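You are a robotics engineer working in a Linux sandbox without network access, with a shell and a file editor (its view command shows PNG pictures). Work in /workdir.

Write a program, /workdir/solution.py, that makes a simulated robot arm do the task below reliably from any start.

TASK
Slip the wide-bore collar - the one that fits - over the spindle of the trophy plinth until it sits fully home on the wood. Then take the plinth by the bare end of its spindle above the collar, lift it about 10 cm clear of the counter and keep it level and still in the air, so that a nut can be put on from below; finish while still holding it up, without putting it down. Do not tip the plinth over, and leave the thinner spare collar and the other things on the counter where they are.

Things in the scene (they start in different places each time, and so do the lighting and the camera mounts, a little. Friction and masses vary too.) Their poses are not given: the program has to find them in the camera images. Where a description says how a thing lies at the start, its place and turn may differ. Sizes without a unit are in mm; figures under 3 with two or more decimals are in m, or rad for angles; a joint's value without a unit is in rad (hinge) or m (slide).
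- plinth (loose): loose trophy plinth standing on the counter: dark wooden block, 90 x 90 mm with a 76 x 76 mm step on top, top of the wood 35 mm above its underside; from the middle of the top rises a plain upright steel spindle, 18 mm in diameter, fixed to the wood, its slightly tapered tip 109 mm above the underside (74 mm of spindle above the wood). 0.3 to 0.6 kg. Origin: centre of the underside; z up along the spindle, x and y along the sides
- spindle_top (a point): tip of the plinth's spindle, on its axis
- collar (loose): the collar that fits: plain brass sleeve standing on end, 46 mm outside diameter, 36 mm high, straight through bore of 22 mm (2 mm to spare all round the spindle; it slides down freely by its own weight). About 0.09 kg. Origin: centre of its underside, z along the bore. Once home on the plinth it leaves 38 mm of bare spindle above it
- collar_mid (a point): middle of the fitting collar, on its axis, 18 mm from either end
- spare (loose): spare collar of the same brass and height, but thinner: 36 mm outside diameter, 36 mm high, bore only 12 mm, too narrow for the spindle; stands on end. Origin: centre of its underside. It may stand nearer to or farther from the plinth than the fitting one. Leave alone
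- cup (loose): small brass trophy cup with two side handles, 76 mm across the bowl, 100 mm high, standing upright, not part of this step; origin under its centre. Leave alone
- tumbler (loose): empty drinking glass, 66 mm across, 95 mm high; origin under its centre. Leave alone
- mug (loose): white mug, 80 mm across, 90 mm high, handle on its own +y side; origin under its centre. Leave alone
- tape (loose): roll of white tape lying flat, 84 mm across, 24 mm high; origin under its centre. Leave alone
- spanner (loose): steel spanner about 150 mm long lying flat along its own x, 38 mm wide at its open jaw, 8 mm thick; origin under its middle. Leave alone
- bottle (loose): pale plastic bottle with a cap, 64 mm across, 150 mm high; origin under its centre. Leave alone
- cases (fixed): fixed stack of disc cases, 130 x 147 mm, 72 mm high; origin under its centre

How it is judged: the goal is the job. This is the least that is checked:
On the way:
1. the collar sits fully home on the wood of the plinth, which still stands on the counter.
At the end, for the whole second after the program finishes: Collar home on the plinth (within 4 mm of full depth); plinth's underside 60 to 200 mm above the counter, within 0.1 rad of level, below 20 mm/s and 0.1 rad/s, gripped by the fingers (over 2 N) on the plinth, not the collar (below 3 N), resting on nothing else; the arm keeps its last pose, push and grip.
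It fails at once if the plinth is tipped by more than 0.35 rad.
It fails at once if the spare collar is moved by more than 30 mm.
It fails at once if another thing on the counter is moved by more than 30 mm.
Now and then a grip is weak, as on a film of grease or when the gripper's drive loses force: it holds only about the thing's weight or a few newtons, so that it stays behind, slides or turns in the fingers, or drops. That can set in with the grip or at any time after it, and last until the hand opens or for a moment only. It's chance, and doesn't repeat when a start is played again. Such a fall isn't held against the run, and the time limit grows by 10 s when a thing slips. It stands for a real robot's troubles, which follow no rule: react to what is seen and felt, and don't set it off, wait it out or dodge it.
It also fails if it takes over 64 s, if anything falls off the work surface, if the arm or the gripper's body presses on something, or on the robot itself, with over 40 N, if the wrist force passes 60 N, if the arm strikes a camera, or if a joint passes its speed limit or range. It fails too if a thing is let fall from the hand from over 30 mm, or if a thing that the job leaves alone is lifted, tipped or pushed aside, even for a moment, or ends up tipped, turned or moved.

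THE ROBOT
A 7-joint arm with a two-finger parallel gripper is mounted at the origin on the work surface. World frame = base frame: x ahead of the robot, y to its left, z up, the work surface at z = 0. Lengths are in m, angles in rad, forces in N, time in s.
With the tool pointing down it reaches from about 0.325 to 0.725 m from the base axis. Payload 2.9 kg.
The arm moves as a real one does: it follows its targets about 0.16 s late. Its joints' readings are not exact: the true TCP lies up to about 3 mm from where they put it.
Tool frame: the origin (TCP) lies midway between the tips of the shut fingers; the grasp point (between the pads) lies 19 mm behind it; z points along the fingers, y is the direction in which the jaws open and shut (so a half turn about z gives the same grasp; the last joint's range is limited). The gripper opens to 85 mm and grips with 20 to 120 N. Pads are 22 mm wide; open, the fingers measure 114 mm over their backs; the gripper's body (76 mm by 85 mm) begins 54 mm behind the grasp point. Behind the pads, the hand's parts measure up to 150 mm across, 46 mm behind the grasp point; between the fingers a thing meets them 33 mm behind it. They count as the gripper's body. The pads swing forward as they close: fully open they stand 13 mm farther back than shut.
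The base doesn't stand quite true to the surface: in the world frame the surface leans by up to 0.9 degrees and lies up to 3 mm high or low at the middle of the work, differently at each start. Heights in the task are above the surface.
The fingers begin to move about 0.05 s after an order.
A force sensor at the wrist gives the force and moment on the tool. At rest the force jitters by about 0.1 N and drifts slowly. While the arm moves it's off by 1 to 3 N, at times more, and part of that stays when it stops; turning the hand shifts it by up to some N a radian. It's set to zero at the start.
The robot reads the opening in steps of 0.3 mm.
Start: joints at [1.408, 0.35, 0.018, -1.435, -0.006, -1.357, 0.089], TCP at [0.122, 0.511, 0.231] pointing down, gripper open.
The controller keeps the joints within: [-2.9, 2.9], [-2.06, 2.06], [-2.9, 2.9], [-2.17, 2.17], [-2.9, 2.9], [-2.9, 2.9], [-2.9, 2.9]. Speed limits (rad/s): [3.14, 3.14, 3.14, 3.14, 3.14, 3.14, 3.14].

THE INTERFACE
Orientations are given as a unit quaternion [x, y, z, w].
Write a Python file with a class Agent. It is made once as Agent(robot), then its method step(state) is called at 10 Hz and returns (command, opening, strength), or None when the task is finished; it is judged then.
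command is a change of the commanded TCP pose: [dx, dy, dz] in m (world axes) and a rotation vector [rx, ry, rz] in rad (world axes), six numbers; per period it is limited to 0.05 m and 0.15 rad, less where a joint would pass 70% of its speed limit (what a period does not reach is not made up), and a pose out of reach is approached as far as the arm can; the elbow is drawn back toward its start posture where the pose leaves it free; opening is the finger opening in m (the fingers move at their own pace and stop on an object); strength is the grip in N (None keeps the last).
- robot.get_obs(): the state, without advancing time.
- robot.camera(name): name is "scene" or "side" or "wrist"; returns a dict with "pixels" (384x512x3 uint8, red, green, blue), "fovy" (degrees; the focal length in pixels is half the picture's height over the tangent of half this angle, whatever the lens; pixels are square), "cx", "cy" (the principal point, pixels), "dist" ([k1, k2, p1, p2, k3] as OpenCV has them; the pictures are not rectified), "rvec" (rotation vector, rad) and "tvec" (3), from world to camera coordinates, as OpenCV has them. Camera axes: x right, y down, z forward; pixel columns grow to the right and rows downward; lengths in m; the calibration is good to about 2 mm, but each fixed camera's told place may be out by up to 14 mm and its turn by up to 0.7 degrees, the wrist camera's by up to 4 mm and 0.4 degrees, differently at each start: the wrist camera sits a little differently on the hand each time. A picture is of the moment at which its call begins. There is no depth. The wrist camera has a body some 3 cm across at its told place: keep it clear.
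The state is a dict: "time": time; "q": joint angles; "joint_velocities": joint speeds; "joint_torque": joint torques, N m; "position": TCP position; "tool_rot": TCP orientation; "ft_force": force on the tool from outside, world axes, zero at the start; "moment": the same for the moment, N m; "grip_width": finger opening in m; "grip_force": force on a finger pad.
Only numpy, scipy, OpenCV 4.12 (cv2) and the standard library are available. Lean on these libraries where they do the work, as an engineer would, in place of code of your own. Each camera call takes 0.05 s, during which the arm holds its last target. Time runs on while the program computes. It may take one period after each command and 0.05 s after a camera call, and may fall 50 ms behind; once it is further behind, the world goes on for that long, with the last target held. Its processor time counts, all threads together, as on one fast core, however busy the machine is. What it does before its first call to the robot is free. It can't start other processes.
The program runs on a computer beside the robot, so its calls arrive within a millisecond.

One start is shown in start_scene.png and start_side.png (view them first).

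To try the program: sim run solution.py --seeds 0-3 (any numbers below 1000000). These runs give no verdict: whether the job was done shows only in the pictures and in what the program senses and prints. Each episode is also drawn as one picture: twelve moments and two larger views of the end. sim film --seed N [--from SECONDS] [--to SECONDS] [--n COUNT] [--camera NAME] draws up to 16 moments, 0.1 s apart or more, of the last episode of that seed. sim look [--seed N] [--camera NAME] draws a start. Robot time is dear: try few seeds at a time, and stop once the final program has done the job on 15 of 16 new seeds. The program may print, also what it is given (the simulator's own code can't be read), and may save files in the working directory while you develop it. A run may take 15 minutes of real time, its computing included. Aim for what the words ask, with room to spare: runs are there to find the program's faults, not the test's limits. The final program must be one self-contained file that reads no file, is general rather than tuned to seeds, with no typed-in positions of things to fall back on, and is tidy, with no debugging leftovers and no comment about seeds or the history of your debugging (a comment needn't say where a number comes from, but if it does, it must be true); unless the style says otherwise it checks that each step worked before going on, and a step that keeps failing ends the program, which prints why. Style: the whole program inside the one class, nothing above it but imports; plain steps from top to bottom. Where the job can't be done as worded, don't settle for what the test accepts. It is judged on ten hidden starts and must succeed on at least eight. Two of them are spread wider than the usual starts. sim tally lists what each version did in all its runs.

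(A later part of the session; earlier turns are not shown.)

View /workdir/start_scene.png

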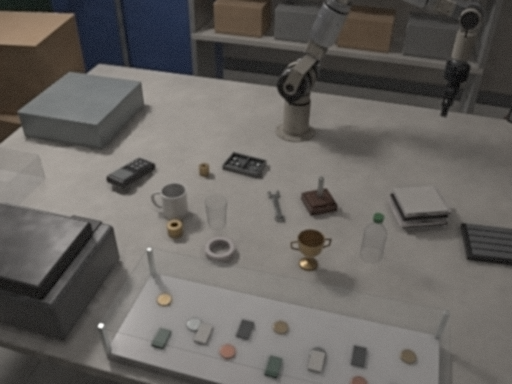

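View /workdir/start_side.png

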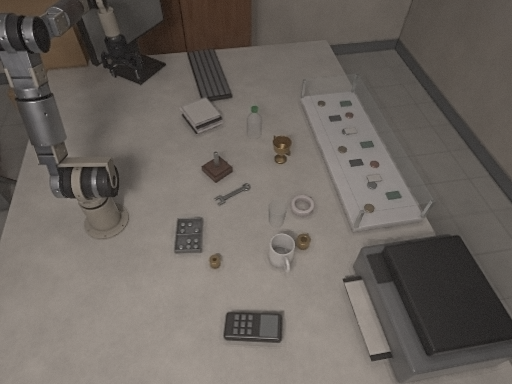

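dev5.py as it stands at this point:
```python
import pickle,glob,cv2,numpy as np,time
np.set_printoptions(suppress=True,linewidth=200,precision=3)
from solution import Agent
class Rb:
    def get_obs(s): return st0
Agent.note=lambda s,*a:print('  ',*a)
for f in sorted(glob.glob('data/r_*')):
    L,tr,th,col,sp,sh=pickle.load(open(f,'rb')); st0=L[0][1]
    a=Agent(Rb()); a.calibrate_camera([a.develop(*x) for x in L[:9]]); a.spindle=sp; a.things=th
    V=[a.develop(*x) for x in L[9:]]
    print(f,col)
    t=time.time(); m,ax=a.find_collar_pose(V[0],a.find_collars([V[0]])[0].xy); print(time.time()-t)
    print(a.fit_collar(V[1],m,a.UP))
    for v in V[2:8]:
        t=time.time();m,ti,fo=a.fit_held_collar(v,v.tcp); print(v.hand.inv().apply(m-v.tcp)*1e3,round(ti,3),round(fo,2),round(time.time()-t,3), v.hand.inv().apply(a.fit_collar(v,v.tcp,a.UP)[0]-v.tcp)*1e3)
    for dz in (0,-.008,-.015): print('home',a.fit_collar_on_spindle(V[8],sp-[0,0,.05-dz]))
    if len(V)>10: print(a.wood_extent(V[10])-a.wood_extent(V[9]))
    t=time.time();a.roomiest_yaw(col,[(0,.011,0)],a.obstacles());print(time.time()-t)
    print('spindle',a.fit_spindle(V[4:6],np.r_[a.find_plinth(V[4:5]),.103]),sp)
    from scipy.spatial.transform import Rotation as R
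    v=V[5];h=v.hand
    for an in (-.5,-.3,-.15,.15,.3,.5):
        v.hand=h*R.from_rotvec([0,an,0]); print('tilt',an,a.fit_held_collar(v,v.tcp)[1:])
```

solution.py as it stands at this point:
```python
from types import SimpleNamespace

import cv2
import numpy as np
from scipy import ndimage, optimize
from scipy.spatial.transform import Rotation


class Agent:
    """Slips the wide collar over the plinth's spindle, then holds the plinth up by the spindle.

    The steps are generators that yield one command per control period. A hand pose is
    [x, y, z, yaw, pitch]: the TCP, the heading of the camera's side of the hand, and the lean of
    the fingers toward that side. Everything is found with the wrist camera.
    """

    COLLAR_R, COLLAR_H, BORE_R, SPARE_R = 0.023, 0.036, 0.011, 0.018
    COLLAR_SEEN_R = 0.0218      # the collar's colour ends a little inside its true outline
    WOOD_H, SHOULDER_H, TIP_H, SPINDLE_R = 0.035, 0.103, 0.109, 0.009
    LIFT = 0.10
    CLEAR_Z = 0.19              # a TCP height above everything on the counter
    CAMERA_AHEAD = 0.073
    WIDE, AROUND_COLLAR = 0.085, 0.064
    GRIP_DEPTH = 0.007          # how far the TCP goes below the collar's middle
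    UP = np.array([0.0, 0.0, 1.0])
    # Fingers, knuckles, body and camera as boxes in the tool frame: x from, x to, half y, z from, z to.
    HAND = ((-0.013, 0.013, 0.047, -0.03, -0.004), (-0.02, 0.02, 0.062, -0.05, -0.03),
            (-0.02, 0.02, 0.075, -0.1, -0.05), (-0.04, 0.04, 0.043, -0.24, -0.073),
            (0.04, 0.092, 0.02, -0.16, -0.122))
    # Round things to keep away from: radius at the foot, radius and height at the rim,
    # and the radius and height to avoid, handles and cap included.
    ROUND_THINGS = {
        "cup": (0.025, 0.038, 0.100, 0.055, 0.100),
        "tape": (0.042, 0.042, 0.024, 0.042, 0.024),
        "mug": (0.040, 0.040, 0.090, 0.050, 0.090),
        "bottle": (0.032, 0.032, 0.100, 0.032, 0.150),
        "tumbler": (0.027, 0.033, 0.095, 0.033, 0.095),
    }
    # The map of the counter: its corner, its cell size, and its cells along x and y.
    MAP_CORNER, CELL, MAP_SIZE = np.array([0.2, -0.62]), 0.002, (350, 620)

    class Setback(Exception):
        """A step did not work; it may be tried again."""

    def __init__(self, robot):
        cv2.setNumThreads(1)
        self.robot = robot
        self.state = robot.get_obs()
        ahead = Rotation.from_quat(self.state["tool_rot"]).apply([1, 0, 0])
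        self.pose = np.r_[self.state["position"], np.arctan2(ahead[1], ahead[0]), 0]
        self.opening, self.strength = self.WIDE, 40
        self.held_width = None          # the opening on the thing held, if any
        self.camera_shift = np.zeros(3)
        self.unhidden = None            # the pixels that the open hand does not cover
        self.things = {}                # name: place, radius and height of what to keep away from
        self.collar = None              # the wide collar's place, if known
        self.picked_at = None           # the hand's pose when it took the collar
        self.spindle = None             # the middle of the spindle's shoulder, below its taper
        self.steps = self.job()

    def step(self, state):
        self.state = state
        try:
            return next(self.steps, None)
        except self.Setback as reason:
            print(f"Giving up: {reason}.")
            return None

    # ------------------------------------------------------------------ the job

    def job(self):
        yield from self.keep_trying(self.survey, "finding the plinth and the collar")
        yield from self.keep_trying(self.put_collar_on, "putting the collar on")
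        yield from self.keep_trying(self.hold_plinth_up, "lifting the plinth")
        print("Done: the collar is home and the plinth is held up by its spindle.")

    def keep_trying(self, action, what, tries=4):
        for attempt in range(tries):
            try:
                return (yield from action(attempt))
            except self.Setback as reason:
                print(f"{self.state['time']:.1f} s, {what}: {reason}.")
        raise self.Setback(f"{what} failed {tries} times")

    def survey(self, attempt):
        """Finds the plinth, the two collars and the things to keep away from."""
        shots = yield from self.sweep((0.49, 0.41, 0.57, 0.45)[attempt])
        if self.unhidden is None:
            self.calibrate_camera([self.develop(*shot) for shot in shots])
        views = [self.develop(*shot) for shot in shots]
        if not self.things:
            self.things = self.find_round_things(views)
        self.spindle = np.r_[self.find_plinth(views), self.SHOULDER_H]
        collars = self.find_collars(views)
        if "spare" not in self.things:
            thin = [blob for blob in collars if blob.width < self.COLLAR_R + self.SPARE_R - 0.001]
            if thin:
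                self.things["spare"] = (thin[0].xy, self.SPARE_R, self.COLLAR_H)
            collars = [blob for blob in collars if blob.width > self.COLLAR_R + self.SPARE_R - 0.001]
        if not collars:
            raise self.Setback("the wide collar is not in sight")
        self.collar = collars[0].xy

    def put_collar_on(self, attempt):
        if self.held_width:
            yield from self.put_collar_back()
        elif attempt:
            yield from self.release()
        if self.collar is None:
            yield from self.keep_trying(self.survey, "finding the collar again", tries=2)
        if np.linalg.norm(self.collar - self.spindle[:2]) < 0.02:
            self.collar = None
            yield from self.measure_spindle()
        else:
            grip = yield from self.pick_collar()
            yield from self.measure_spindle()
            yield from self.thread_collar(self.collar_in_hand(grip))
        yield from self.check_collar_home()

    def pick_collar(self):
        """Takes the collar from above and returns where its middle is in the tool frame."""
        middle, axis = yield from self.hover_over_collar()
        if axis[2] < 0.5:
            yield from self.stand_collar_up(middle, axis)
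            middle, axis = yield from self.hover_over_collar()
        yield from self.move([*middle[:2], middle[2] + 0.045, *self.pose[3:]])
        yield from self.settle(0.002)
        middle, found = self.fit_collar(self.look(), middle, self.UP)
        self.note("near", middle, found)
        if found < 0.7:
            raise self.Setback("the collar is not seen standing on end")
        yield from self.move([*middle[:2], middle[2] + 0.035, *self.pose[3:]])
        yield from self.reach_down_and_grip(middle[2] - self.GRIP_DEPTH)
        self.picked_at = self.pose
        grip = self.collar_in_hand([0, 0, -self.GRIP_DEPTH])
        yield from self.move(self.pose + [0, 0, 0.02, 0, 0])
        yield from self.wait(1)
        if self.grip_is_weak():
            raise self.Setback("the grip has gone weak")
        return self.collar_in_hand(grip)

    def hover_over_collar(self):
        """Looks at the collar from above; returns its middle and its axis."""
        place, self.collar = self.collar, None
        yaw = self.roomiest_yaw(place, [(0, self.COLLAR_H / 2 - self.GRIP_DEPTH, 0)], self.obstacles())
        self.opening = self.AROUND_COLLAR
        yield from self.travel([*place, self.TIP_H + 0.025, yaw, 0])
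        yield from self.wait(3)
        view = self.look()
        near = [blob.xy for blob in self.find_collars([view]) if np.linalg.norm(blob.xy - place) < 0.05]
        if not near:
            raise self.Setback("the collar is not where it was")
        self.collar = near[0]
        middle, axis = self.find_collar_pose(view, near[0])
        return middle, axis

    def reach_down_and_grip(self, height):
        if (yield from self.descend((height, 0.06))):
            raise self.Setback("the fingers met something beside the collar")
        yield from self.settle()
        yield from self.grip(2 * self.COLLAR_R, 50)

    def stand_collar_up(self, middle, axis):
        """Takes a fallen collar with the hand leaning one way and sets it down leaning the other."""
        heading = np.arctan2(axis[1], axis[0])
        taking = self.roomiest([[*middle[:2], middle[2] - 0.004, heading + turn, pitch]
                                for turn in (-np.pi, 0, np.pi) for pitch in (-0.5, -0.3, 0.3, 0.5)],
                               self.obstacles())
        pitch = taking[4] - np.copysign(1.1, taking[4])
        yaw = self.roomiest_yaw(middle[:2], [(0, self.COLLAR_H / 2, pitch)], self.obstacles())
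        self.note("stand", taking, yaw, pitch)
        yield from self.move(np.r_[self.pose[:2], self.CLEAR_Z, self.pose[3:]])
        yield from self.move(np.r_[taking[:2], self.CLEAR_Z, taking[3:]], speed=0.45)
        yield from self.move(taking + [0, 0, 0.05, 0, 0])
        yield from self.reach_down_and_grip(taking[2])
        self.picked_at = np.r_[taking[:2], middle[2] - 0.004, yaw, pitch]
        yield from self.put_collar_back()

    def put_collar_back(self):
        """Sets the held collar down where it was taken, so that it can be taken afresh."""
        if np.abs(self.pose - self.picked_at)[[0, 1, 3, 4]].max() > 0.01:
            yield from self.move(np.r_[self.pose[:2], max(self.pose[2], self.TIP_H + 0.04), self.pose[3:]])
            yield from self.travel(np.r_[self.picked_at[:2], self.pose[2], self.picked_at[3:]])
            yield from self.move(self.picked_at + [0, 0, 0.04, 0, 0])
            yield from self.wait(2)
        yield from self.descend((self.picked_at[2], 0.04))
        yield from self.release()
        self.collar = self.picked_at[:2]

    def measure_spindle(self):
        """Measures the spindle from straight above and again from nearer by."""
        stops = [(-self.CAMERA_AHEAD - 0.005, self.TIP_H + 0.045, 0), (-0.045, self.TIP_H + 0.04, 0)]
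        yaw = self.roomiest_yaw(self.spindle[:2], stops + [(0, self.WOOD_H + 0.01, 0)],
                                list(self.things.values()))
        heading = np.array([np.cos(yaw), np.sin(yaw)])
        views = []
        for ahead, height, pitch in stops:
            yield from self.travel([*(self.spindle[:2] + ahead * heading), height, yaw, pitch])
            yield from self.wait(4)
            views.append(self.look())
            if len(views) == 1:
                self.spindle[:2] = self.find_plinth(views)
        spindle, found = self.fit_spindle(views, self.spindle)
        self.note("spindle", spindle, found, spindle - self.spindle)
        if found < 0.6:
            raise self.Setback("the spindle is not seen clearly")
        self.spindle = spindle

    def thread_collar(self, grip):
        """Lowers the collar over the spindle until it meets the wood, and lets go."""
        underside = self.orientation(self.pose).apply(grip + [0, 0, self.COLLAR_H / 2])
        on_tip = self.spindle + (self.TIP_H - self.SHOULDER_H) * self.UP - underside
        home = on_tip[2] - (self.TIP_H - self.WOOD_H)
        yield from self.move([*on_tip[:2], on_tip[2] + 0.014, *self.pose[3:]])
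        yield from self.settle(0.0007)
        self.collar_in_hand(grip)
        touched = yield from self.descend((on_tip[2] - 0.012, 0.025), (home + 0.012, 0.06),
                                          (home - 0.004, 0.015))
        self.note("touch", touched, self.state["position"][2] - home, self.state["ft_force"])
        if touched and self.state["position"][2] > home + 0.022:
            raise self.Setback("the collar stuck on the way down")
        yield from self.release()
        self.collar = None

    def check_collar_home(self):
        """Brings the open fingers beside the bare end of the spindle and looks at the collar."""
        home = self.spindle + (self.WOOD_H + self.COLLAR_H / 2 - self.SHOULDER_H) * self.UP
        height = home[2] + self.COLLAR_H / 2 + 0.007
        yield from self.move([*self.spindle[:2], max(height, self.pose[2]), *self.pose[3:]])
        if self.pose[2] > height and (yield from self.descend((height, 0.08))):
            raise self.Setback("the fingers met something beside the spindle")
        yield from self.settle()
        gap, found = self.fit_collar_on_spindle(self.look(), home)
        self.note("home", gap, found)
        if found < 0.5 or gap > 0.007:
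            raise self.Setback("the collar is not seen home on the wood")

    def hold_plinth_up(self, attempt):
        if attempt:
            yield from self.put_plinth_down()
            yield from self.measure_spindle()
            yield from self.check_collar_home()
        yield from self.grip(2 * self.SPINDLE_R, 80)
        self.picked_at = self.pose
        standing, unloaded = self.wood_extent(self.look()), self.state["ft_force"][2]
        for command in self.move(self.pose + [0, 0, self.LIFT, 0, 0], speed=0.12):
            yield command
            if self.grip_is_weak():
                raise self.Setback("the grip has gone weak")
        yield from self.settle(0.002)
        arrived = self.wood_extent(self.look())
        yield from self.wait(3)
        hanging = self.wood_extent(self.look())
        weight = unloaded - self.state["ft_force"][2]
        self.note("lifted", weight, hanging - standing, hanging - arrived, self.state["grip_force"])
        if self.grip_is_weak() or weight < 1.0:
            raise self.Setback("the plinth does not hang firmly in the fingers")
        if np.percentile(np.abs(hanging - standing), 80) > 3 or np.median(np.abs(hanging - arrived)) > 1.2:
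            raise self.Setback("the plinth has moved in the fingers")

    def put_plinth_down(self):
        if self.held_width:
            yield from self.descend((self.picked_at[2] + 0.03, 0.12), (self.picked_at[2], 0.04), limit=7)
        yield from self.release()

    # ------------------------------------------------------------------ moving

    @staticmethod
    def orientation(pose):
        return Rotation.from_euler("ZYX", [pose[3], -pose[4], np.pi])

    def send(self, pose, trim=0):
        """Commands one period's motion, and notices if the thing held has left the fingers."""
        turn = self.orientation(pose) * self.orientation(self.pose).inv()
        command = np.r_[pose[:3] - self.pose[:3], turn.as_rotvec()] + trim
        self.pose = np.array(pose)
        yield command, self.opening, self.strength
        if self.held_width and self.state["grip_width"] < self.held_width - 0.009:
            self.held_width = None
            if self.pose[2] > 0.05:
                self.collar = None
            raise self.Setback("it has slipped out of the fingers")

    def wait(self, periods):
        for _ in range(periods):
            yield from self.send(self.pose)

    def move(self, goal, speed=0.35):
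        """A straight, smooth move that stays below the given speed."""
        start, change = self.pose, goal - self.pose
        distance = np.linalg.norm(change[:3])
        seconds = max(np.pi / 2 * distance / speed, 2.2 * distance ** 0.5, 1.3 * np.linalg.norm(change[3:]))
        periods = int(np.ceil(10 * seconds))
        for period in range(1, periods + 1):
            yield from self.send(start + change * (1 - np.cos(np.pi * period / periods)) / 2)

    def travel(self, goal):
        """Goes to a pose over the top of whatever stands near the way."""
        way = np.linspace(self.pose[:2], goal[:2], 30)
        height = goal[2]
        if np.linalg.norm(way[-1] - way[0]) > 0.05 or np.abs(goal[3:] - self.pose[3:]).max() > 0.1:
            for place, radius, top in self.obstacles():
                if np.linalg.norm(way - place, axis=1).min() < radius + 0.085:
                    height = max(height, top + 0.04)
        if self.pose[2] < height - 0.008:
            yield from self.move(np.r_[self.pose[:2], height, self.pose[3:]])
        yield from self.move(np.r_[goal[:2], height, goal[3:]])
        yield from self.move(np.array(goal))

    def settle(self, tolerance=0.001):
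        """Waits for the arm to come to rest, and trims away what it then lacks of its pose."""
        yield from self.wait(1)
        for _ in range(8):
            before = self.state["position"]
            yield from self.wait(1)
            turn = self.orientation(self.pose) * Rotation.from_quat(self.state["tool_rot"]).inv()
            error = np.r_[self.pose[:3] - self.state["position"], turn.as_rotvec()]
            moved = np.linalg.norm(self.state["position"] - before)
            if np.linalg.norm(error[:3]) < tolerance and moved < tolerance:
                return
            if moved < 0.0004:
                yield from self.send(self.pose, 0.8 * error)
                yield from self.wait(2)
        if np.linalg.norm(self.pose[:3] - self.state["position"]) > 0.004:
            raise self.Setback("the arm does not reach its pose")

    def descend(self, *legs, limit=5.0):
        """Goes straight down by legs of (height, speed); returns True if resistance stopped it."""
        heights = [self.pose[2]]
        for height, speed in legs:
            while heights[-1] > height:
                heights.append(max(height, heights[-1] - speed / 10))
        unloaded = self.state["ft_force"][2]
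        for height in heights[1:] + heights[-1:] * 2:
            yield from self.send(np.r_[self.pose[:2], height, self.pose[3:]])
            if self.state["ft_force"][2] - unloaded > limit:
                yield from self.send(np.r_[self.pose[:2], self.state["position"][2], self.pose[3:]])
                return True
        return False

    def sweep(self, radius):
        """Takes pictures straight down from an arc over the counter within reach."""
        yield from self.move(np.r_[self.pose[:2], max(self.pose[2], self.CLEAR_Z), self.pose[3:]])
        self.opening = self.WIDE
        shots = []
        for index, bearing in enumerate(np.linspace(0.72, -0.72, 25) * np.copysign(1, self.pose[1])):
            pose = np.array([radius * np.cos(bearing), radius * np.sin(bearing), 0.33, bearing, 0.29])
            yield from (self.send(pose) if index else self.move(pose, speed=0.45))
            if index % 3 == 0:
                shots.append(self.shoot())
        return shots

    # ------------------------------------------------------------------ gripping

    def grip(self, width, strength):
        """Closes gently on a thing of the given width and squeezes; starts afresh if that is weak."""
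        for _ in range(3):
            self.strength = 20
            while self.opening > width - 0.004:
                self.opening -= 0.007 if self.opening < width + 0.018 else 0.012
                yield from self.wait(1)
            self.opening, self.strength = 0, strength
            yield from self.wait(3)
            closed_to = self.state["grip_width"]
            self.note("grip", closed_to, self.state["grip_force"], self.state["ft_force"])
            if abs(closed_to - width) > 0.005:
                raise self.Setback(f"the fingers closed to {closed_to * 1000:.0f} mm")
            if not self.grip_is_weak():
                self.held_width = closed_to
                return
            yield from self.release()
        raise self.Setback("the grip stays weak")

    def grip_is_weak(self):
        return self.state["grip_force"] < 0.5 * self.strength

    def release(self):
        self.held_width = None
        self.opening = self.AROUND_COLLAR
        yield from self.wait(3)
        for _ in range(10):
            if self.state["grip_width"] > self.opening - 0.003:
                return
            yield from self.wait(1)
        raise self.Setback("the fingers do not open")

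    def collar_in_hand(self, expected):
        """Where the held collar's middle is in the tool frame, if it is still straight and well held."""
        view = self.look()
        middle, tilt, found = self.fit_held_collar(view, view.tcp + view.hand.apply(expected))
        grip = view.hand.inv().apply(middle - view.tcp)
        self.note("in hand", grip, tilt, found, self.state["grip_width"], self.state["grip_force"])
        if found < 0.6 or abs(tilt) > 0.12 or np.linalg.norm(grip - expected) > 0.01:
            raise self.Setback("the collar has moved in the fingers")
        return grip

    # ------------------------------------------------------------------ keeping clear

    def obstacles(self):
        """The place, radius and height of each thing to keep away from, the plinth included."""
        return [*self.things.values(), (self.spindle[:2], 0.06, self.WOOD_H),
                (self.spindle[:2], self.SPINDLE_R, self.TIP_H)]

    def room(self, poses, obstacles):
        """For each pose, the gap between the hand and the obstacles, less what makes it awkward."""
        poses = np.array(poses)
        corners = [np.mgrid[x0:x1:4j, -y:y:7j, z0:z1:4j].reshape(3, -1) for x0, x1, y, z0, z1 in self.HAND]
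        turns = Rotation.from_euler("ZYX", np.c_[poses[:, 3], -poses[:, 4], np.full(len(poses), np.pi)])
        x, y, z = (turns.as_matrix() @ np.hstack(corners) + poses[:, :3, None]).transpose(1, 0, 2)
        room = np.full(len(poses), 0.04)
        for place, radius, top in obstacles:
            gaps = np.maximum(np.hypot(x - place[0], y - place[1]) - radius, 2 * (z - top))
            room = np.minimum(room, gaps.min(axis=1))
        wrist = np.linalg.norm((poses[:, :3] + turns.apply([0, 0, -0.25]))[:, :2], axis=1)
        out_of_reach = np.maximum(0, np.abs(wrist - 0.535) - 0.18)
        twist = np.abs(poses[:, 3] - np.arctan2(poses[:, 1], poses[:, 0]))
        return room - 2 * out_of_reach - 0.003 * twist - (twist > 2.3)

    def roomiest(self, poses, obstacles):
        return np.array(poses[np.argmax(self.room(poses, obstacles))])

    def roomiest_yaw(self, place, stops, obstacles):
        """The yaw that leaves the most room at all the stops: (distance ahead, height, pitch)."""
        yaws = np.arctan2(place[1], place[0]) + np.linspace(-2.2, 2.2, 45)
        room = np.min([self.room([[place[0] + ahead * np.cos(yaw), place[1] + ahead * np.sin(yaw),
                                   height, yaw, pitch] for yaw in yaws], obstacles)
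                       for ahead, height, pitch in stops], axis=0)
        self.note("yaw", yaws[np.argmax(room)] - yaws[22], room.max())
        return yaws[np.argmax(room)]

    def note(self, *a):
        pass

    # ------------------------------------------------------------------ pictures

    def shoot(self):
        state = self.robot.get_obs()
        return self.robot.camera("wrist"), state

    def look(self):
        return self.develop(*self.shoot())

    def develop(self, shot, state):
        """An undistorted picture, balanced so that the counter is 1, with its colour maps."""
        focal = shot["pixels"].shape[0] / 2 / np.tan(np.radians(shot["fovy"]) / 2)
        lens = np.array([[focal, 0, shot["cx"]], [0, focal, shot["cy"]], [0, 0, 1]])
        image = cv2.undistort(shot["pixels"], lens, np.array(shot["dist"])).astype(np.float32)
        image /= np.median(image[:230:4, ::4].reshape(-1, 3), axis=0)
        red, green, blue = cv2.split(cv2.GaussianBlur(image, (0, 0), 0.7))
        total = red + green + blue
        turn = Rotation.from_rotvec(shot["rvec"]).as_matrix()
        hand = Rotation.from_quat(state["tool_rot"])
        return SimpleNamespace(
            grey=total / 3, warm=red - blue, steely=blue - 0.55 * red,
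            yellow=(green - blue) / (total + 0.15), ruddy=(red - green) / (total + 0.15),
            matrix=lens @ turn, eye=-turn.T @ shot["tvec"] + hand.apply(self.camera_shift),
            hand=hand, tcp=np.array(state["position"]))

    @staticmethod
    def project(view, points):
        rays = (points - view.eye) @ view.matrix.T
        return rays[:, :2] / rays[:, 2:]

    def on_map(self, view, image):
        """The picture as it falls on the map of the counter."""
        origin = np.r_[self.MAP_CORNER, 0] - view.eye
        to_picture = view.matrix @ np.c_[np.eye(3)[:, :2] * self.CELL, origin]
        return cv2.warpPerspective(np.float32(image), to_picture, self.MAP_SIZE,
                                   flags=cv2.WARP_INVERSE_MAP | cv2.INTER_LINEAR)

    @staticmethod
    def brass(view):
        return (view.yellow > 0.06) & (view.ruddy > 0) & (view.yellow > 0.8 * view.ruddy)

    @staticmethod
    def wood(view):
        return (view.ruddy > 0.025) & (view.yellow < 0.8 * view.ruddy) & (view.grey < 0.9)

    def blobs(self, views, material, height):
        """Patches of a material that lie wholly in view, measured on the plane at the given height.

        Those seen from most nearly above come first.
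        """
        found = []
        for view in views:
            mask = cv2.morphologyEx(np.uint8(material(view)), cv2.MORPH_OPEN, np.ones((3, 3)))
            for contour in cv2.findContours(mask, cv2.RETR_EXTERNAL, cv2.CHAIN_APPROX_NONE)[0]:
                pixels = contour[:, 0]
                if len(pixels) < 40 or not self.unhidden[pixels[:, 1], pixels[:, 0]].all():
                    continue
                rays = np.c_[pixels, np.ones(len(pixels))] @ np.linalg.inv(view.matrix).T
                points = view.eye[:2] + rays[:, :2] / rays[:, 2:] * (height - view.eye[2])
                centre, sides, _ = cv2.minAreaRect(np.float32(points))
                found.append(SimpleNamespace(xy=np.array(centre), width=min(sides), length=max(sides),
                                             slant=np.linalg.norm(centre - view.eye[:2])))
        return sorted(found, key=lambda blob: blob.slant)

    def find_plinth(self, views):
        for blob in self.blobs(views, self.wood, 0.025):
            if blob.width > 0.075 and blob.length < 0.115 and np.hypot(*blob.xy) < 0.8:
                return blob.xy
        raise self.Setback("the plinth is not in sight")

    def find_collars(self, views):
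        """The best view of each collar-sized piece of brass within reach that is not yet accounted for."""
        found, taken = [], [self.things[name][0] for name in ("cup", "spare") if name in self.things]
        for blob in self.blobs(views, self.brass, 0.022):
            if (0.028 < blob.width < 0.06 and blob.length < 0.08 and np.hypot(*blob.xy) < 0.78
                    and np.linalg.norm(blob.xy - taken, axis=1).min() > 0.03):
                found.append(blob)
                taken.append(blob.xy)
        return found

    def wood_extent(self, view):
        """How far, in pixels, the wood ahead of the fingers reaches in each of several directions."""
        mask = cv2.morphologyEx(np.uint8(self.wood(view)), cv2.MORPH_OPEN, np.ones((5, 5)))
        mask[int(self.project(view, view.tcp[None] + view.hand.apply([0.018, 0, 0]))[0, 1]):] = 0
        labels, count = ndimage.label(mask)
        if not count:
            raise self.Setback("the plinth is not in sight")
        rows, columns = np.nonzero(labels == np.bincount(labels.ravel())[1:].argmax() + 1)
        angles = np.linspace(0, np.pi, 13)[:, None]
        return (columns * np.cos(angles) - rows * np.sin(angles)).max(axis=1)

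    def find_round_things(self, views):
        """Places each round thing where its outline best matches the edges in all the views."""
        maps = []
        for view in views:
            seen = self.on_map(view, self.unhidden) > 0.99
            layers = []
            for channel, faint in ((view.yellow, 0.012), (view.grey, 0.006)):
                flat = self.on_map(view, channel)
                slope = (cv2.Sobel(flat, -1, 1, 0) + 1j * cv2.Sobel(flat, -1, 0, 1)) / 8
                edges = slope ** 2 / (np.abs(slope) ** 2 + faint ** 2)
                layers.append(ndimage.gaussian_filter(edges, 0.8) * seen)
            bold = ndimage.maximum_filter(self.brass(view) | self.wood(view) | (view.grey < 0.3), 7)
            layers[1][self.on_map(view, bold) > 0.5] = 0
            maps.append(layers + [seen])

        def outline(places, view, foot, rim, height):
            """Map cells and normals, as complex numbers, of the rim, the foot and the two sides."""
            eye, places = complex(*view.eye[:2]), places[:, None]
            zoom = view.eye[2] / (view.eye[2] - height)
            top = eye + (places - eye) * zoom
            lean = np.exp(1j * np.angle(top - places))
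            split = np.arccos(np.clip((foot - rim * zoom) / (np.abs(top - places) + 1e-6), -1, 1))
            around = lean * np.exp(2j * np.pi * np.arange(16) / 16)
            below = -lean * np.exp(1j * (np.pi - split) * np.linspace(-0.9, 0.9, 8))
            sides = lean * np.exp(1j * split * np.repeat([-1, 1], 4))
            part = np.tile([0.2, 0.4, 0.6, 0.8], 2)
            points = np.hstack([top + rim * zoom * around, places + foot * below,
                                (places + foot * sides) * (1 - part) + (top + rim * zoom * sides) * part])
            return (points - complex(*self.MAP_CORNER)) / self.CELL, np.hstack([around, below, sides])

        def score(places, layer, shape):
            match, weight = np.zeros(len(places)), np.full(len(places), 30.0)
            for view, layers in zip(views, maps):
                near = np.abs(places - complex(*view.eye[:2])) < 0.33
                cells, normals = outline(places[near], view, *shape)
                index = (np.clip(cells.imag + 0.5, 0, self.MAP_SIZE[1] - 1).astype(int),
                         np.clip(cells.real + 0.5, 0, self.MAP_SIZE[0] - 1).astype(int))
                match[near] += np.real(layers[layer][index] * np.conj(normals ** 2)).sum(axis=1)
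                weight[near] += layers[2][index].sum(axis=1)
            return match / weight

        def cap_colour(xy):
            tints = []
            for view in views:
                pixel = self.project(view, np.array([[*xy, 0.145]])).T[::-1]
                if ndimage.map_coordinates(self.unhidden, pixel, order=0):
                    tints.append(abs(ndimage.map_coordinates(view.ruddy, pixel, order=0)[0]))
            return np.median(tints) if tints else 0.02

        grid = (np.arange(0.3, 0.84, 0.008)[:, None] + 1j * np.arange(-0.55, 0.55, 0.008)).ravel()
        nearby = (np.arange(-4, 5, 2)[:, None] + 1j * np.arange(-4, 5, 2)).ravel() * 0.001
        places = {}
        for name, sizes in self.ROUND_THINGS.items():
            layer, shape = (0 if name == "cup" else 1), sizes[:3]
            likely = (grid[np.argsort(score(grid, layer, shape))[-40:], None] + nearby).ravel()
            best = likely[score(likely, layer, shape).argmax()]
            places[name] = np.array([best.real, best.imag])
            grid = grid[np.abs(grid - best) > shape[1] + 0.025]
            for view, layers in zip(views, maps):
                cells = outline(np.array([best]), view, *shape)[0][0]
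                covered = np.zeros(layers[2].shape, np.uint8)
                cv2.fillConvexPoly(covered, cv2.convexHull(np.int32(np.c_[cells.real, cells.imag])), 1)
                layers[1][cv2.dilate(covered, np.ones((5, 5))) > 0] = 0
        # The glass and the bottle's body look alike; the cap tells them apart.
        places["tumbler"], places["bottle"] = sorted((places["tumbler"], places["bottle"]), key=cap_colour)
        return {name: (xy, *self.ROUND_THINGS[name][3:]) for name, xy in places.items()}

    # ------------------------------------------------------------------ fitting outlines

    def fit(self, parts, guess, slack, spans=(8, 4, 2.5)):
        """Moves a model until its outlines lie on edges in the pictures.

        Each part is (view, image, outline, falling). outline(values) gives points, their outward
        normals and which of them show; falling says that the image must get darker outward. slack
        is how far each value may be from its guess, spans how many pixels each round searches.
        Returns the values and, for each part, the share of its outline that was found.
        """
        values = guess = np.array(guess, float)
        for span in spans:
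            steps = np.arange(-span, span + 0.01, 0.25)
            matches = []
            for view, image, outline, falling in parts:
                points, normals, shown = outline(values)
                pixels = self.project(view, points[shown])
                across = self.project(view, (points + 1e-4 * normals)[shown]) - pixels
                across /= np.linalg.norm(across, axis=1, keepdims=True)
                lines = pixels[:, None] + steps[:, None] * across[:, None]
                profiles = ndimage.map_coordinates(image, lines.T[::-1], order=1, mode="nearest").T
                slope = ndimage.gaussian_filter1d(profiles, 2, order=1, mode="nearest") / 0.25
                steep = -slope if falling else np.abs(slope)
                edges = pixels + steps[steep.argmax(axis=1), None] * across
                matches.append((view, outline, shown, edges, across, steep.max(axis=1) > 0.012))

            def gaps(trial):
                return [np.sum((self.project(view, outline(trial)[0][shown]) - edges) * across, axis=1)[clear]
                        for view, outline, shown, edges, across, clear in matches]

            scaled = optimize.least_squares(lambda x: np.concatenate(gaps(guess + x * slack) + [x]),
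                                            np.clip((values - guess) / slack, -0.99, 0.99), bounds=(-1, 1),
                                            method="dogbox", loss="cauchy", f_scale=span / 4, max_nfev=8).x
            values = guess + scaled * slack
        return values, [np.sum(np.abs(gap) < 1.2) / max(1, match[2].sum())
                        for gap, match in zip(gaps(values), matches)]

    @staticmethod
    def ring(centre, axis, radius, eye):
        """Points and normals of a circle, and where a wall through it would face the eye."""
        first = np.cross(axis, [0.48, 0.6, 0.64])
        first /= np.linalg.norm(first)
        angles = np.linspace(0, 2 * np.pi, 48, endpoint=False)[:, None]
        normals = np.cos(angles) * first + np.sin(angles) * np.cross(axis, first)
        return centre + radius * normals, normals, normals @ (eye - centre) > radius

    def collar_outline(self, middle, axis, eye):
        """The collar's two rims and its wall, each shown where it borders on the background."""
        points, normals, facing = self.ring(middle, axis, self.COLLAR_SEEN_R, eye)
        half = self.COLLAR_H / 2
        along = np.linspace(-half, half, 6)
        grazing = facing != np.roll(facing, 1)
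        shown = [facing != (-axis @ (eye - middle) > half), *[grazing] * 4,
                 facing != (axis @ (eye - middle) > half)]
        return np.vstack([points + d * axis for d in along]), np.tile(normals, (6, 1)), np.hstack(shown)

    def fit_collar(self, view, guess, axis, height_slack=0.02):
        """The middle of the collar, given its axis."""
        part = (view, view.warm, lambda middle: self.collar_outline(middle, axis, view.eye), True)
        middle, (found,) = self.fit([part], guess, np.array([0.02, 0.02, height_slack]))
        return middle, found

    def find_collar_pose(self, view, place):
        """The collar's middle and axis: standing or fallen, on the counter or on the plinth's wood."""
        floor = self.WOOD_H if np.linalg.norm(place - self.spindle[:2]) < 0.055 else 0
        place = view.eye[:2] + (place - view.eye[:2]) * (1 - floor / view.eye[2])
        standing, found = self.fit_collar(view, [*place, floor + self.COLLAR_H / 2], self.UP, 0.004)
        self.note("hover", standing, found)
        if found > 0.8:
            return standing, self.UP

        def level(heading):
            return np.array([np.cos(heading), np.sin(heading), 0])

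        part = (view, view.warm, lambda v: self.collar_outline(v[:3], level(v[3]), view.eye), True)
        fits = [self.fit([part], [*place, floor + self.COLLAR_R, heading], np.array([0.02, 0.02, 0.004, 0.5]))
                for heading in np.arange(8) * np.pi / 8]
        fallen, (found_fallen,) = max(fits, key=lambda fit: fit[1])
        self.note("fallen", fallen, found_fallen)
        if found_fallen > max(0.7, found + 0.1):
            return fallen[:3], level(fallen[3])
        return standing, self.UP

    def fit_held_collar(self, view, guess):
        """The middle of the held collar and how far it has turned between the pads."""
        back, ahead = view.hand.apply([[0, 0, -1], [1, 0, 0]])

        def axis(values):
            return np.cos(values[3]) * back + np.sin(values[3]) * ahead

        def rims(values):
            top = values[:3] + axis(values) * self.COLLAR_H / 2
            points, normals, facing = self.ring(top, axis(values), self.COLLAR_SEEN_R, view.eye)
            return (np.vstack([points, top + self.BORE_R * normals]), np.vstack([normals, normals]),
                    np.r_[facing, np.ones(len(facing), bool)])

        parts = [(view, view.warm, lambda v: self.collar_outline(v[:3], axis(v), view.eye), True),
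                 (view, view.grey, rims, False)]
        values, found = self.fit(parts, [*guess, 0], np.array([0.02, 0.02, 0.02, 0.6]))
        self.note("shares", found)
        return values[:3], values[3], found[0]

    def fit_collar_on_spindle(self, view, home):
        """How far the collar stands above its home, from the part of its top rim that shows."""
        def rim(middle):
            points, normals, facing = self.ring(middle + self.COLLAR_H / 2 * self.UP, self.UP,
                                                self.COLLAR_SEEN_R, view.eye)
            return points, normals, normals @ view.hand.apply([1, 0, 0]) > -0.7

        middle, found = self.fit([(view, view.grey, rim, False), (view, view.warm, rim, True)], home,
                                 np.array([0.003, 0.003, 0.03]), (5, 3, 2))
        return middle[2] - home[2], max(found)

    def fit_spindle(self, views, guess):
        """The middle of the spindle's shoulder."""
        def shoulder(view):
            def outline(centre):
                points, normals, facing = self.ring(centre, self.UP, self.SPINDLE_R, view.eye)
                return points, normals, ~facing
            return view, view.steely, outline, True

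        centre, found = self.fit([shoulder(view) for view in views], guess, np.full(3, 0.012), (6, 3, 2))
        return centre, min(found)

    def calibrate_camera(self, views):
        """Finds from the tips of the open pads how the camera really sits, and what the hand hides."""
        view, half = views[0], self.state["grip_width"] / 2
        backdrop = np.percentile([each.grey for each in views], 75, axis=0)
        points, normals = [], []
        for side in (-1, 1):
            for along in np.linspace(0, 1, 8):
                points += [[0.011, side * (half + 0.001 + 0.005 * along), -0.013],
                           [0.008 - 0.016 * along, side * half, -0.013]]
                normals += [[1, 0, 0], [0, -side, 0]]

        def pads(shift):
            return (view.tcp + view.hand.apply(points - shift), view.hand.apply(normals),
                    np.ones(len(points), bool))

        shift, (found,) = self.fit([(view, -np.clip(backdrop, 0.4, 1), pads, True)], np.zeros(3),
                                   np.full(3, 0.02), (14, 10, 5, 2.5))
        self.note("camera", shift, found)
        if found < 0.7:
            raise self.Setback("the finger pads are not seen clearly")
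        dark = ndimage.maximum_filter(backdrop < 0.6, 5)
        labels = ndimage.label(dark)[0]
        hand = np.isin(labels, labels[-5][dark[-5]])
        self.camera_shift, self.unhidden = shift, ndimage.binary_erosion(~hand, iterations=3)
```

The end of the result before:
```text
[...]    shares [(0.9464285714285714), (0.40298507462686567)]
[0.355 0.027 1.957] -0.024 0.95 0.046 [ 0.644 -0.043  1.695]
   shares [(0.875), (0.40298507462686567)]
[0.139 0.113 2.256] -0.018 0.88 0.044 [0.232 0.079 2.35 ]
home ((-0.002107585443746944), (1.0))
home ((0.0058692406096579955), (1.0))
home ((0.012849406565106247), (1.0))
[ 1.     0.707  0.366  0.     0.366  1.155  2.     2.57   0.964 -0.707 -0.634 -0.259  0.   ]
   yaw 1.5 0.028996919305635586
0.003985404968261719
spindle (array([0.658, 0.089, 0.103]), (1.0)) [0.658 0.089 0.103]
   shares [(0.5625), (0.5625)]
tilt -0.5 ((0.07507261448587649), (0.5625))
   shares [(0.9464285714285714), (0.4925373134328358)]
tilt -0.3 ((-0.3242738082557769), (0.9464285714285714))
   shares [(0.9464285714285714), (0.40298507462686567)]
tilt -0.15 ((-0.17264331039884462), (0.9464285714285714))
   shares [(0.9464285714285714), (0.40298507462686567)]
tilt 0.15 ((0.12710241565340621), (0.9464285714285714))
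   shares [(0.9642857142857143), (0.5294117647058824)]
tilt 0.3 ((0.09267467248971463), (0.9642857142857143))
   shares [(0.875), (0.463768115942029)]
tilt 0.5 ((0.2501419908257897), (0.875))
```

```bash
cd /workdir; python3 - <<'E'
s=open('solution.py').read()
a='''        values, found = self.fit(parts, [*guess, 0], np.array([0.02, 0.02, 0.02, 0.6]))
        self.note("shares", found)
'''
assert a in s
s=s.replace(a,'''        fits = [self.fit(parts, [*guess, tilt], np.array([0.02, 0.02, 0.02, 0.6])) for tilt in (0, -0.3, 0.3)]
        values, found = max(fits, key=lambda fit: sum(fit[1]) - 0.3 * abs(fit[0][3]))
''')
open('solution.py','w').write(s)
E
python3 dev5.py | sed 's/np.float64//g' | grep -E '^tilt|^\[' | cut -c1-60 | paste - - - -; mkdir -p old; mv data/r_* old/; cat solution.py hook.py > dev.py; sim run dev.py --seeds 20-25
```

```text
[-0.094 -0.081 -0.413] 0.002 1.0 0.146 [-0.248  0.039 -0.173	[ 0.087 -0.064 -0.52 ] 0.005 0.95 0.114 [-0.1    0.037 -0.28	[ 0.353 -0.029  5.174] -0.006 1.0 0.11 [0.393 0.055 5.1  ]	[ 0.419 -0.034  5.103] -0.008 1.0 0.149 [0.417 0.01  5.11 ]
[ 0.291 -0.032  5.294] -0.008 1.0 0.149 [0.336 0.049 5.264]	[-0.479 -0.036  6.137] 0.01 0.95 0.156 [-0.723  0.025  6.526	tilt -0.5 ((-0.5077184954179531), (1.0))	tilt -0.3 ((-0.30796444094232034), (1.0))
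tilt -0.15 ((-0.15104087584057202), (1.0))	tilt 0.15 ((0.14139738607141736), (1.0))	tilt 0.3 ((0.2922933048491683), (1.0))	tilt 0.5 ((0.17261819549572793), (0.7321428571428571))
[ 0.438  0.038 -3.037] -0.007 0.96 0.163 [ 0.478  0.02  -2.8	[-0.765  0.031 -1.218] -0.093 0.93 0.157 [ 0.524  0.042 -2.7	[ 1.204  0.009 -3.676] 0.023 0.96 0.144 [ 0.725 -0.07  -2.81	[ 1.233  0.057 -3.744] 0.023 1.0 0.146 [ 0.689 -0.054 -2.783
[ 1.209  0.054 -3.69 ] 0.024 1.0 0.149 [ 0.736 -0.023 -2.848	[ 0.885 -0.005 -3.337] 0.03 0.96 0.15 [ 0.399 -0.07  -2.393]	[ 1.     0.966  0.866  0.707  0.5    0.259  0.     0.    -0.	tilt -0.5 ((-0.4771721169753733), (1.0))
tilt -0.3 ((-0.27721648286927997), (1.0))	tilt -0.15 ((-0.12738633355525278), (1.0))	tilt 0.15 ((0.1726136727122868), (1.0))	tilt 0.3 ((0.3227835241357837), (1.0))
tilt 0.5 ((0.5234453813830828), (0.9821428571428571))	[-0.054  0.089 -1.431] 0.018 0.98 0.155 [-0.458  0.154 -0.72	[-0.051  0.082 -1.422] 0.011 0.98 0.147 [-0.48   0.091 -0.63	[ 0.189  0.135 -1.466] 0.016 0.96 0.149 [-0.029  0.172 -0.95
[-0.297  0.039 -0.704] -0.005 0.98 0.165 [-0.209  0.077 -0.8	[-0.391  0.057 -0.555] -0.009 0.98 0.157 [-0.254  0.077 -0.7	[-0.694  0.061 -0.547] 0.028 0.96 0.147 [-1.132  0.007  0.22	tilt -0.5 ((-0.4926455796055298), (0.9642857142857143))
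tilt -0.3 ((-0.2901896484322588), (0.9642857142857143))	tilt -0.15 ((-0.14284975106502026), (0.9642857142857143))	tilt 0.15 ((0.15715025305224348), (0.9642857142857143))	tilt 0.3 ((0.29480323201838227), (0.9821428571428571))
tilt 0.5 ((0.507654962756223), (0.9642857142857143))	[ 0.746 -0.173 -1.707] 0.016 1.0 0.139 [ 0.238 -0.276 -0.698	[ 1.22  -0.14   1.002] 0.011 0.96 0.15 [ 0.868 -0.104  1.832	[-1.123  0.057  4.038] -0.119 0.89 0.172 [0.633 0.09  1.756]
[0.403 0.062 1.862] -0.024 0.95 0.166 [ 0.638 -0.025  1.725]	[-1.238 -0.051  4.285] -0.119 0.95 0.164 [ 0.644 -0.043  1.6	[-1.57  -0.084  4.837] -0.117 0.88 0.162 [0.232 0.079 2.35 ]	[ 1.     0.707  0.366  0.     0.366  1.155  2.     2.57   0.
tilt -0.5 ((-0.5228990558071727), (0.9464285714285714))	tilt -0.3 ((-0.3242738082557769), (0.9464285714285714))	tilt -0.15 ((-0.17264331039884462), (0.9464285714285714))	tilt 0.15 ((0.12710241565340621), (0.9464285714285714))
tilt 0.3 ((0.09267467248971463), (0.9642857142857143))	tilt 0.5 ((0.2501419908257897), (0.875))		
seed 20: stopped at 18.31 s: the program stopped with an error, or used up its computing time (18.31 s, 0.76 s of it while the program computed)
  peaks (forces smoothed over 0.04 s; joint_speed as a share of its limit): {'wrist_N': 13.57, 'joint_speed': 0.18}
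  printed:
    Traceback (most recent call last):
      File "/workdir/dev.py", line 756, in step
        c=super().step(st); s.tr.append((st,s.pose.copy(),s.opening))
      File "/workdir/dev.py", line 64, in step
        return next(self.steps, None)
      File "/workdir/dev.py", line 73, in job
        yield from self.keep_trying(self.put_collar_on, "putting the collar on")
      File "/workdir/dev.py", line 80, in keep_trying
        return (yield from action(attempt))
                ^^^^^^^^^^^^^^^^^^^^^^^^^^
      File "/workdir/dev.py", line 117, in put_collar_on
        yield from self.thread_collar(self.collar_in_hand(grip))
      File "/workdir/dev.py", line 219, in thread_collar
        self.note("touch", touched, self.state["position"][2] - home, self.state["ft_force"])
        ~~~~~~~~~^^^^^^^^^^^^^^^^^^^^^^^^^^^^^^^^^^^^^^^^^^^^^^^^^^^^^^^^^^^^^^^^^^^^^^^^^^^^
      File "/workdir/dev.py", line 750, in note
        print('%.1f'%s.state['time'],*[np.round(x,4) if not isinstance(x,str) else x for x in a])
                                       ~~~~~~~~^^^^^
    numpy._core._exceptions._UFuncOutputCastingError: Cannot cast ufunc 'multiply' output from dtype('float64') to dtype('bool') with casting rule 'same_kind'
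    4.1 camera [0.0013 0.0005 0.002 ] 1.0
    4.1 yaw 0.0 0.04
    6.5 hover [ 0.4231 -0.1505  0.0196] 0.8393
    7.4 near [ 0.4229 -0.1512  0.0184] 0.9464
    9.6 grip 0.0437 52.9357 [ 0.8844  0.477  11.9924]
    9.6 in hand [-0.0001  0.0001 -0.0062] 0.0073 0.9821 0.0437 52.9357
    10.1 in hand [-0.0001  0.0001 -0.0061] 0.0032 0.9643 0.0437 51.6325
    10.1 yaw 0.0 0.04
    13.5 spindle [0.4466 0.1518 0.1002] 1.0 [-0.0003  0.0005 -0.0028]
    13.5 in hand [-0.0007  0.0001 -0.0052] -0.0373 0.9464 0.0437 51.5863
    15.1 in hand [-0.0011  0.0001 -0.0048] -0.0299 0.9464 0.0437 51.594
    /workdir/data/r_15531027.pkl
seed 21: stopped at 23.41 s: the program stopped with an error, or used up its computing time (23.41 s, 0.91 s of it while the program computed)
  peaks (forces smoothed over 0.04 s; joint_speed as a share of its limit): {'wrist_N': 18.75, 'joint_speed': 0.64}
  printed:
    Traceback (most recent call last):
      File "/workdir/dev.py", line 756, in step
        c=super().step(st); s.tr.append((st,s.pose.copy(),s.opening))
      File "/workdir/dev.py", line 64, in step
        return next(self.steps, None)
      File "/workdir/dev.py", line 73, in job
        yield from self.keep_trying(self.put_collar_on, "putting the collar on")
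      File "/workdir/dev.py", line 80, in keep_trying
        return (yield from action(attempt))
                ^^^^^^^^^^^^^^^^^^^^^^^^^^
      File "/workdir/dev.py", line 117, in put_collar_on
        yield from self.thread_collar(self.collar_in_hand(grip))
      File "/workdir/dev.py", line 219, in thread_collar
        self.note("touch", touched, self.state["position"][2] - home, self.state["ft_force"])
        ~~~~~~~~~^^^^^^^^^^^^^^^^^^^^^^^^^^^^^^^^^^^^^^^^^^^^^^^^^^^^^^^^^^^^^^^^^^^^^^^^^^^^
      File "/workdir/dev.py", line 750, in note
        print('%.1f'%s.state['time'],*[np.round(x,4) if not isinstance(x,str) else x for x in a])
                                       ~~~~~~~~^^^^^
    numpy._core._exceptions._UFuncOutputCastingError: Cannot cast ufunc 'multiply' output from dtype('float64') to dtype('bool') with casting rule 'same_kind'
    4.1 camera [0.0002 0.0005 0.0012] 1.0
    4.1 yaw 0.0 0.04
    6.7 hover [ 0.5451 -0.1447  0.0192] 0.8929
    8.2 s, putting the collar on: the arm does not reach its pose.
    8.5 yaw 0.0 0.04
    9.6 hover [ 0.545  -0.1447  0.019 ] 0.8929
    11.4 near [ 0.5446 -0.145   0.0185] 0.9286
    13.5 grip 0.0448 3.2502 [ 0.1185 -0.0156  0.0517]
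    14.4 grip 0.044 52.9726 [0.4801 0.3328 4.9462]
    14.4 in hand [-0.0008  0.     -0.007 ] 0.023 0.8571 0.044 52.9726
    15.1 in hand [-0.0009  0.     -0.0067] 0.0182 0.8929 0.044 52.3244
    15.1 yaw -0.3 0.0389
    18.5 spindle [0.4263 0.0468 0.1051] 1.0 [0.0018 0.0007 0.0021]
    18.5 in hand [-0.0006 -0.     -0.0071] 0.0196 0.9286 0.044 52.3169
    20.1 in hand [-0.0017  0.     -0.006 ] 0.0395 0.9464 0.044 52.3168
    /workdir/data/r_15542494.pkl
seed 22: stopped at 21.16 s: the program stopped with an error, or used up its computing time (21.16 s, 0.71 s of it while the program computed)
  peaks (forces smoothed over 0.04 s; joint_speed as a share of its limit): {'wrist_N': 8.78, 'joint_speed': 0.41}
  printed:
    Traceback (most recent call last):
      File "/workdir/dev.py", line 756, in step
        c=super().step(st); s.tr.append((st,s.pose.copy(),s.opening))
      File "/workdir/dev.py", line 64, in step
        return next(self.steps, None)
      File "/workdir/dev.py", line 73, in job
        yield from self.keep_trying(self.put_collar_on, "putting the collar on")
      File "/workdir/dev.py", line 80, in keep_trying
        return (yield from action(attempt))
                ^^^^^^^^^^^^^^^^^^^^^^^^^^
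      File "/workdir/dev.py", line 117, in put_collar_on
        yield from self.thread_collar(self.collar_in_hand(grip))
      File "/workdir/dev.py", line 219, in thread_collar
        self.note("touch", touched, self.state["position"][2] - home, self.state["ft_force"])
        ~~~~~~~~~^^^^^^^^^^^^^^^^^^^^^^^^^^^^^^^^^^^^^^^^^^^^^^^^^^^^^^^^^^^^^^^^^^^^^^^^^^^^
      File "/workdir/dev.py", line 750, in note
        print('%.1f'%s.state['time'],*[np.round(x,4) if not isinstance(x,str) else x for x in a])
                                       ~~~~~~~~^^^^^
    numpy._core._exceptions._UFuncOutputCastingError: Cannot cast ufunc 'multiply' output from dtype('float64') to dtype('bool') with casting rule 'same_kind'
    4.1 camera [ 0.003   0.0002 -0.001 ] 1.0
    4.1 yaw 0.0 0.04
    6.8 hover [ 0.4671 -0.0576  0.0164] 0.9286
    8.7 near [ 0.4665 -0.0582  0.0156] 0.9821
    11.2 grip 0.0448 2.8264 [0.3831 0.2852 0.2172]
    12.1 grip 0.044 51.8596 [-0.1166 -0.1625  6.4694]
    12.1 in hand [ 0.0001 -0.     -0.0069] 0.0229 0.9643 0.044 51.8596
    12.7 in hand [ 0.0003  0.     -0.0071] 0.0272 1.0 0.044 51.0598
    12.7 yaw -0.3 0.039
    16.2 spindle [0.4841 0.2345 0.0994] 1.0 [ 0.0009  0.0001 -0.0036]
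    16.2 in hand [ 0.0001  0.     -0.0067] 0.0173 0.9643 0.044 51.0862
    18.0 in hand [-0.0002  0.0001 -0.0065] 0.0245 0.9821 0.044 51.0596
    /workdir/data/r_15541734.pkl
seed 23: stopped at 20.32 s: the program stopped with an error, or used up its computing time (20.32 s, 0.77 s of it while the program computed)
  peaks (forces smoothed over 0.04 s; joint_speed as a share of its limit): {'wrist_N': 12.06, 'joint_speed': 0.28}
  printed:
    Traceback (most recent call last):
      File "/workdir/dev.py", line 756, in step
        c=super().step(st); s.tr.append((st,s.pose.copy(),s.opening))
      File "/workdir/dev.py", line 64, in step
        return next(self.steps, None)
      File "/workdir/dev.py", line 73, in job
        yield from self.keep_trying(self.put_collar_on, "putting the collar on")
      File "/workdir/dev.py", line 80, in keep_trying
        return (yield from action(attempt))
                ^^^^^^^^^^^^^^^^^^^^^^^^^^
      File "/workdir/dev.py", line 117, in put_collar_on
        yield from self.thread_collar(self.collar_in_hand(grip))
      File "/workdir/dev.py", line 219, in thread_collar
        self.note("touch", touched, self.state["position"][2] - home, self.state["ft_force"])
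        ~~~~~~~~~^^^^^^^^^^^^^^^^^^^^^^^^^^^^^^^^^^^^^^^^^^^^^^^^^^^^^^^^^^^^^^^^^^^^^^^^^^^^
      File "/workdir/dev.py", line 750, in note
        print('%.1f'%s.state['time'],*[np.round(x,4) if not isinstance(x,str) else x for x in a])
                                       ~~~~~~~~^^^^^
    numpy._core._exceptions._UFuncOutputCastingError: Cannot cast ufunc 'multiply' output from dtype('float64') to dtype('bool') with casting rule 'same_kind'
    4.1 camera [0.0024 0.0003 0.0035] 1.0
    4.1 yaw -0.8 0.0376
    6.5 hover [ 0.5983 -0.3724  0.022 ] 0.875
    7.6 near [ 0.598  -0.3731  0.022 ] 0.9286
    9.7 grip 0.0446 51.7979 [-0.9983  0.2277  6.2027]
    9.7 in hand [-0.0003 -0.0001 -0.0076] -0.0134 0.9643 0.0446 51.7979
    10.3 in hand [-0.0004 -0.0001 -0.0074] -0.0105 0.9821 0.0446 51.1193
    10.3 yaw 0.0 0.04
    15.3 spindle [0.5495 0.248  0.1025] 1.0 [ 0.0001  0.0005 -0.0005]
    15.3 in hand [ 0.0006  0.0001 -0.0087] 0.0162 0.9643 0.0446 51.1066
    17.0 in hand [-0.0002  0.     -0.0078] 0.0218 0.9286 0.0446 51.1024
    /workdir/data/r_15533498.pkl
seed 24: stopped at 20.41 s: the program stopped with an error, or used up its computing time (20.41 s, 0.96 s of it while the program computed)
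  peaks (forces smoothed over 0.04 s; joint_speed as a share of its limit): {'wrist_N': 16.2, 'joint_speed': 0.26}
  printed:
    Traceback (most recent call last):
      File "/workdir/dev.py", line 756, in step
        c=super().step(st); s.tr.append((st,s.pose.copy(),s.opening))
      File "/workdir/dev.py", line 64, in step
        return next(self.steps, None)
      File "/workdir/dev.py", line 73, in job
        yield from self.keep_trying(self.put_collar_on, "putting the collar on")
      File "/workdir/dev.py", line 80, in keep_trying
        return (yield from action(attempt))
                ^^^^^^^^^^^^^^^^^^^^^^^^^^
      File "/workdir/dev.py", line 117, in put_collar_on
        yield from self.thread_collar(self.collar_in_hand(grip))
      File "/workdir/dev.py", line 219, in thread_collar
        self.note("touch", touched, self.state["position"][2] - home, self.state["ft_force"])
        ~~~~~~~~~^^^^^^^^^^^^^^^^^^^^^^^^^^^^^^^^^^^^^^^^^^^^^^^^^^^^^^^^^^^^^^^^^^^^^^^^^^^^
      File "/workdir/dev.py", line 750, in note
        print('%.1f'%s.state['time'],*[np.round(x,4) if not isinstance(x,str) else x for x in a])
                                       ~~~~~~~~^^^^^
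    numpy._core._exceptions._UFuncOutputCastingError: Cannot cast ufunc 'multiply' output from dtype('float64') to dtype('bool') with casting rule 'same_kind'
    4.1 camera [-0.0015  0.0037 -0.0012] 1.0
    4.1 yaw 0.4 0.0061
    6.5 hover [ 0.5808 -0.3298  0.0147] 0.8393
    7.7 near [ 0.58   -0.3303  0.0135] 0.9286
    10.2 grip 0.0443 51.2069 [ 0.0856  0.2474 -0.6783]
    10.2 in hand [-0.0009 -0.0003 -0.0065] -0.0264 0.9821 0.0443 51.2069
    10.9 in hand [-0.0006 -0.0001 -0.0068] -0.0236 0.9821 0.0443 51.1927
    10.9 yaw 0.0 0.04
    15.2 spindle [0.4331 0.0804 0.103 ] 1.0 [-0.0007 -0.0012 -0.    ]
    15.2 in hand [-0.0007 -0.0002 -0.0069] -0.0276 0.9107 0.0443 51.1797
    17.1 in hand [-0.0012 -0.0001 -0.0063] -0.0085 0.9107 0.0443 51.1815
    /workdir/data/r_15568978.pkl
seed 25: stopped at 20.22 s: the program stopped with an error, or used up its computing time (20.22 s, 0.77 s of it while the program computed)
  peaks (forces smoothed over 0.04 s; joint_speed as a share of its limit): {'wrist_N': 17.36, 'joint_speed': 0.2}
  printed:
    Traceback (most recent call last):
      File "/workdir/dev.py", line 756, in step
        c=super().step(st); s.tr.append((st,s.pose.copy(),s.opening))
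      File "/workdir/dev.py", line 64, in step
        return next(self.steps, None)
      File "/workdir/dev.py", line 73, in job
        yield from self.keep_trying(self.put_collar_on, "putting the collar on")
      File "/workdir/dev.py", line 80, in keep_trying
        return (yield from action(attempt))
                ^^^^^^^^^^^^^^^^^^^^^^^^^^
      File "/workdir/dev.py", line 117, in put_collar_on
        yield from self.thread_collar(self.collar_in_hand(grip))
      File "/workdir/dev.py", line 219, in thread_collar
        self.note("touch", touched, self.state["position"][2] - home, self.state["ft_force"])
        ~~~~~~~~~^^^^^^^^^^^^^^^^^^^^^^^^^^^^^^^^^^^^^^^^^^^^^^^^^^^^^^^^^^^^^^^^^^^^^^^^^^^^
      File "/workdir/dev.py", line 750, in note
        print('%.1f'%s.state['time'],*[np.round(x,4) if not isinstance(x,str) else x for x in a])
                                       ~~~~~~~~^^^^^
    numpy._core._exceptions._UFuncOutputCastingError: Cannot cast ufunc 'multiply' output from dtype('float64') to dtype('bool') with casting rule 'same_kind'
    4.1 camera [0.0034 0.0032 0.0006] 1.0
    4.1 yaw 0.0 0.04
    6.1 hover [ 0.3681 -0.329   0.0207] 0.8929
    8.3 near [ 0.3672 -0.3294  0.0205] 0.9821
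    10.4 grip 0.0448 51.7624 [-2.0946  2.6227 16.8618]
    10.4 in hand [ 0.0001  0.0001 -0.0067] 0.0316 1.0 0.0448 51.7624
    11.0 in hand [-0.0002  0.0001 -0.006 ] 0.0169 0.9821 0.0448 51.0155
    11.0 yaw -0.4 0.0385
    15.1 spindle [0.4248 0.0345 0.1037] 1.0 [ 0.001  -0.0006  0.0007]
    15.1 in hand [-0.0005  0.0001 -0.0056] 0.0034 0.9821 0.0448 51.0432
    16.9 in hand [-0.0007  0.0001 -0.0056] 0.0321 1.0 0.0448 51.0526
    /workdir/data/r_15572530.pkl
seed 20 drawn, picture: /workdir/pics/film_21_20.png
seed 21 drawn, picture: /workdir/pics/film_21_21.png
seed 22 drawn, picture: /workdir/pics/film_21_22.png
seed 23 drawn, picture: /workdir/pics/film_21_23.png
seed 24 drawn, picture: /workdir/pics/film_21_24.png
seed 25 drawn, picture: /workdir/pics/film_21_25.png
6 run
```

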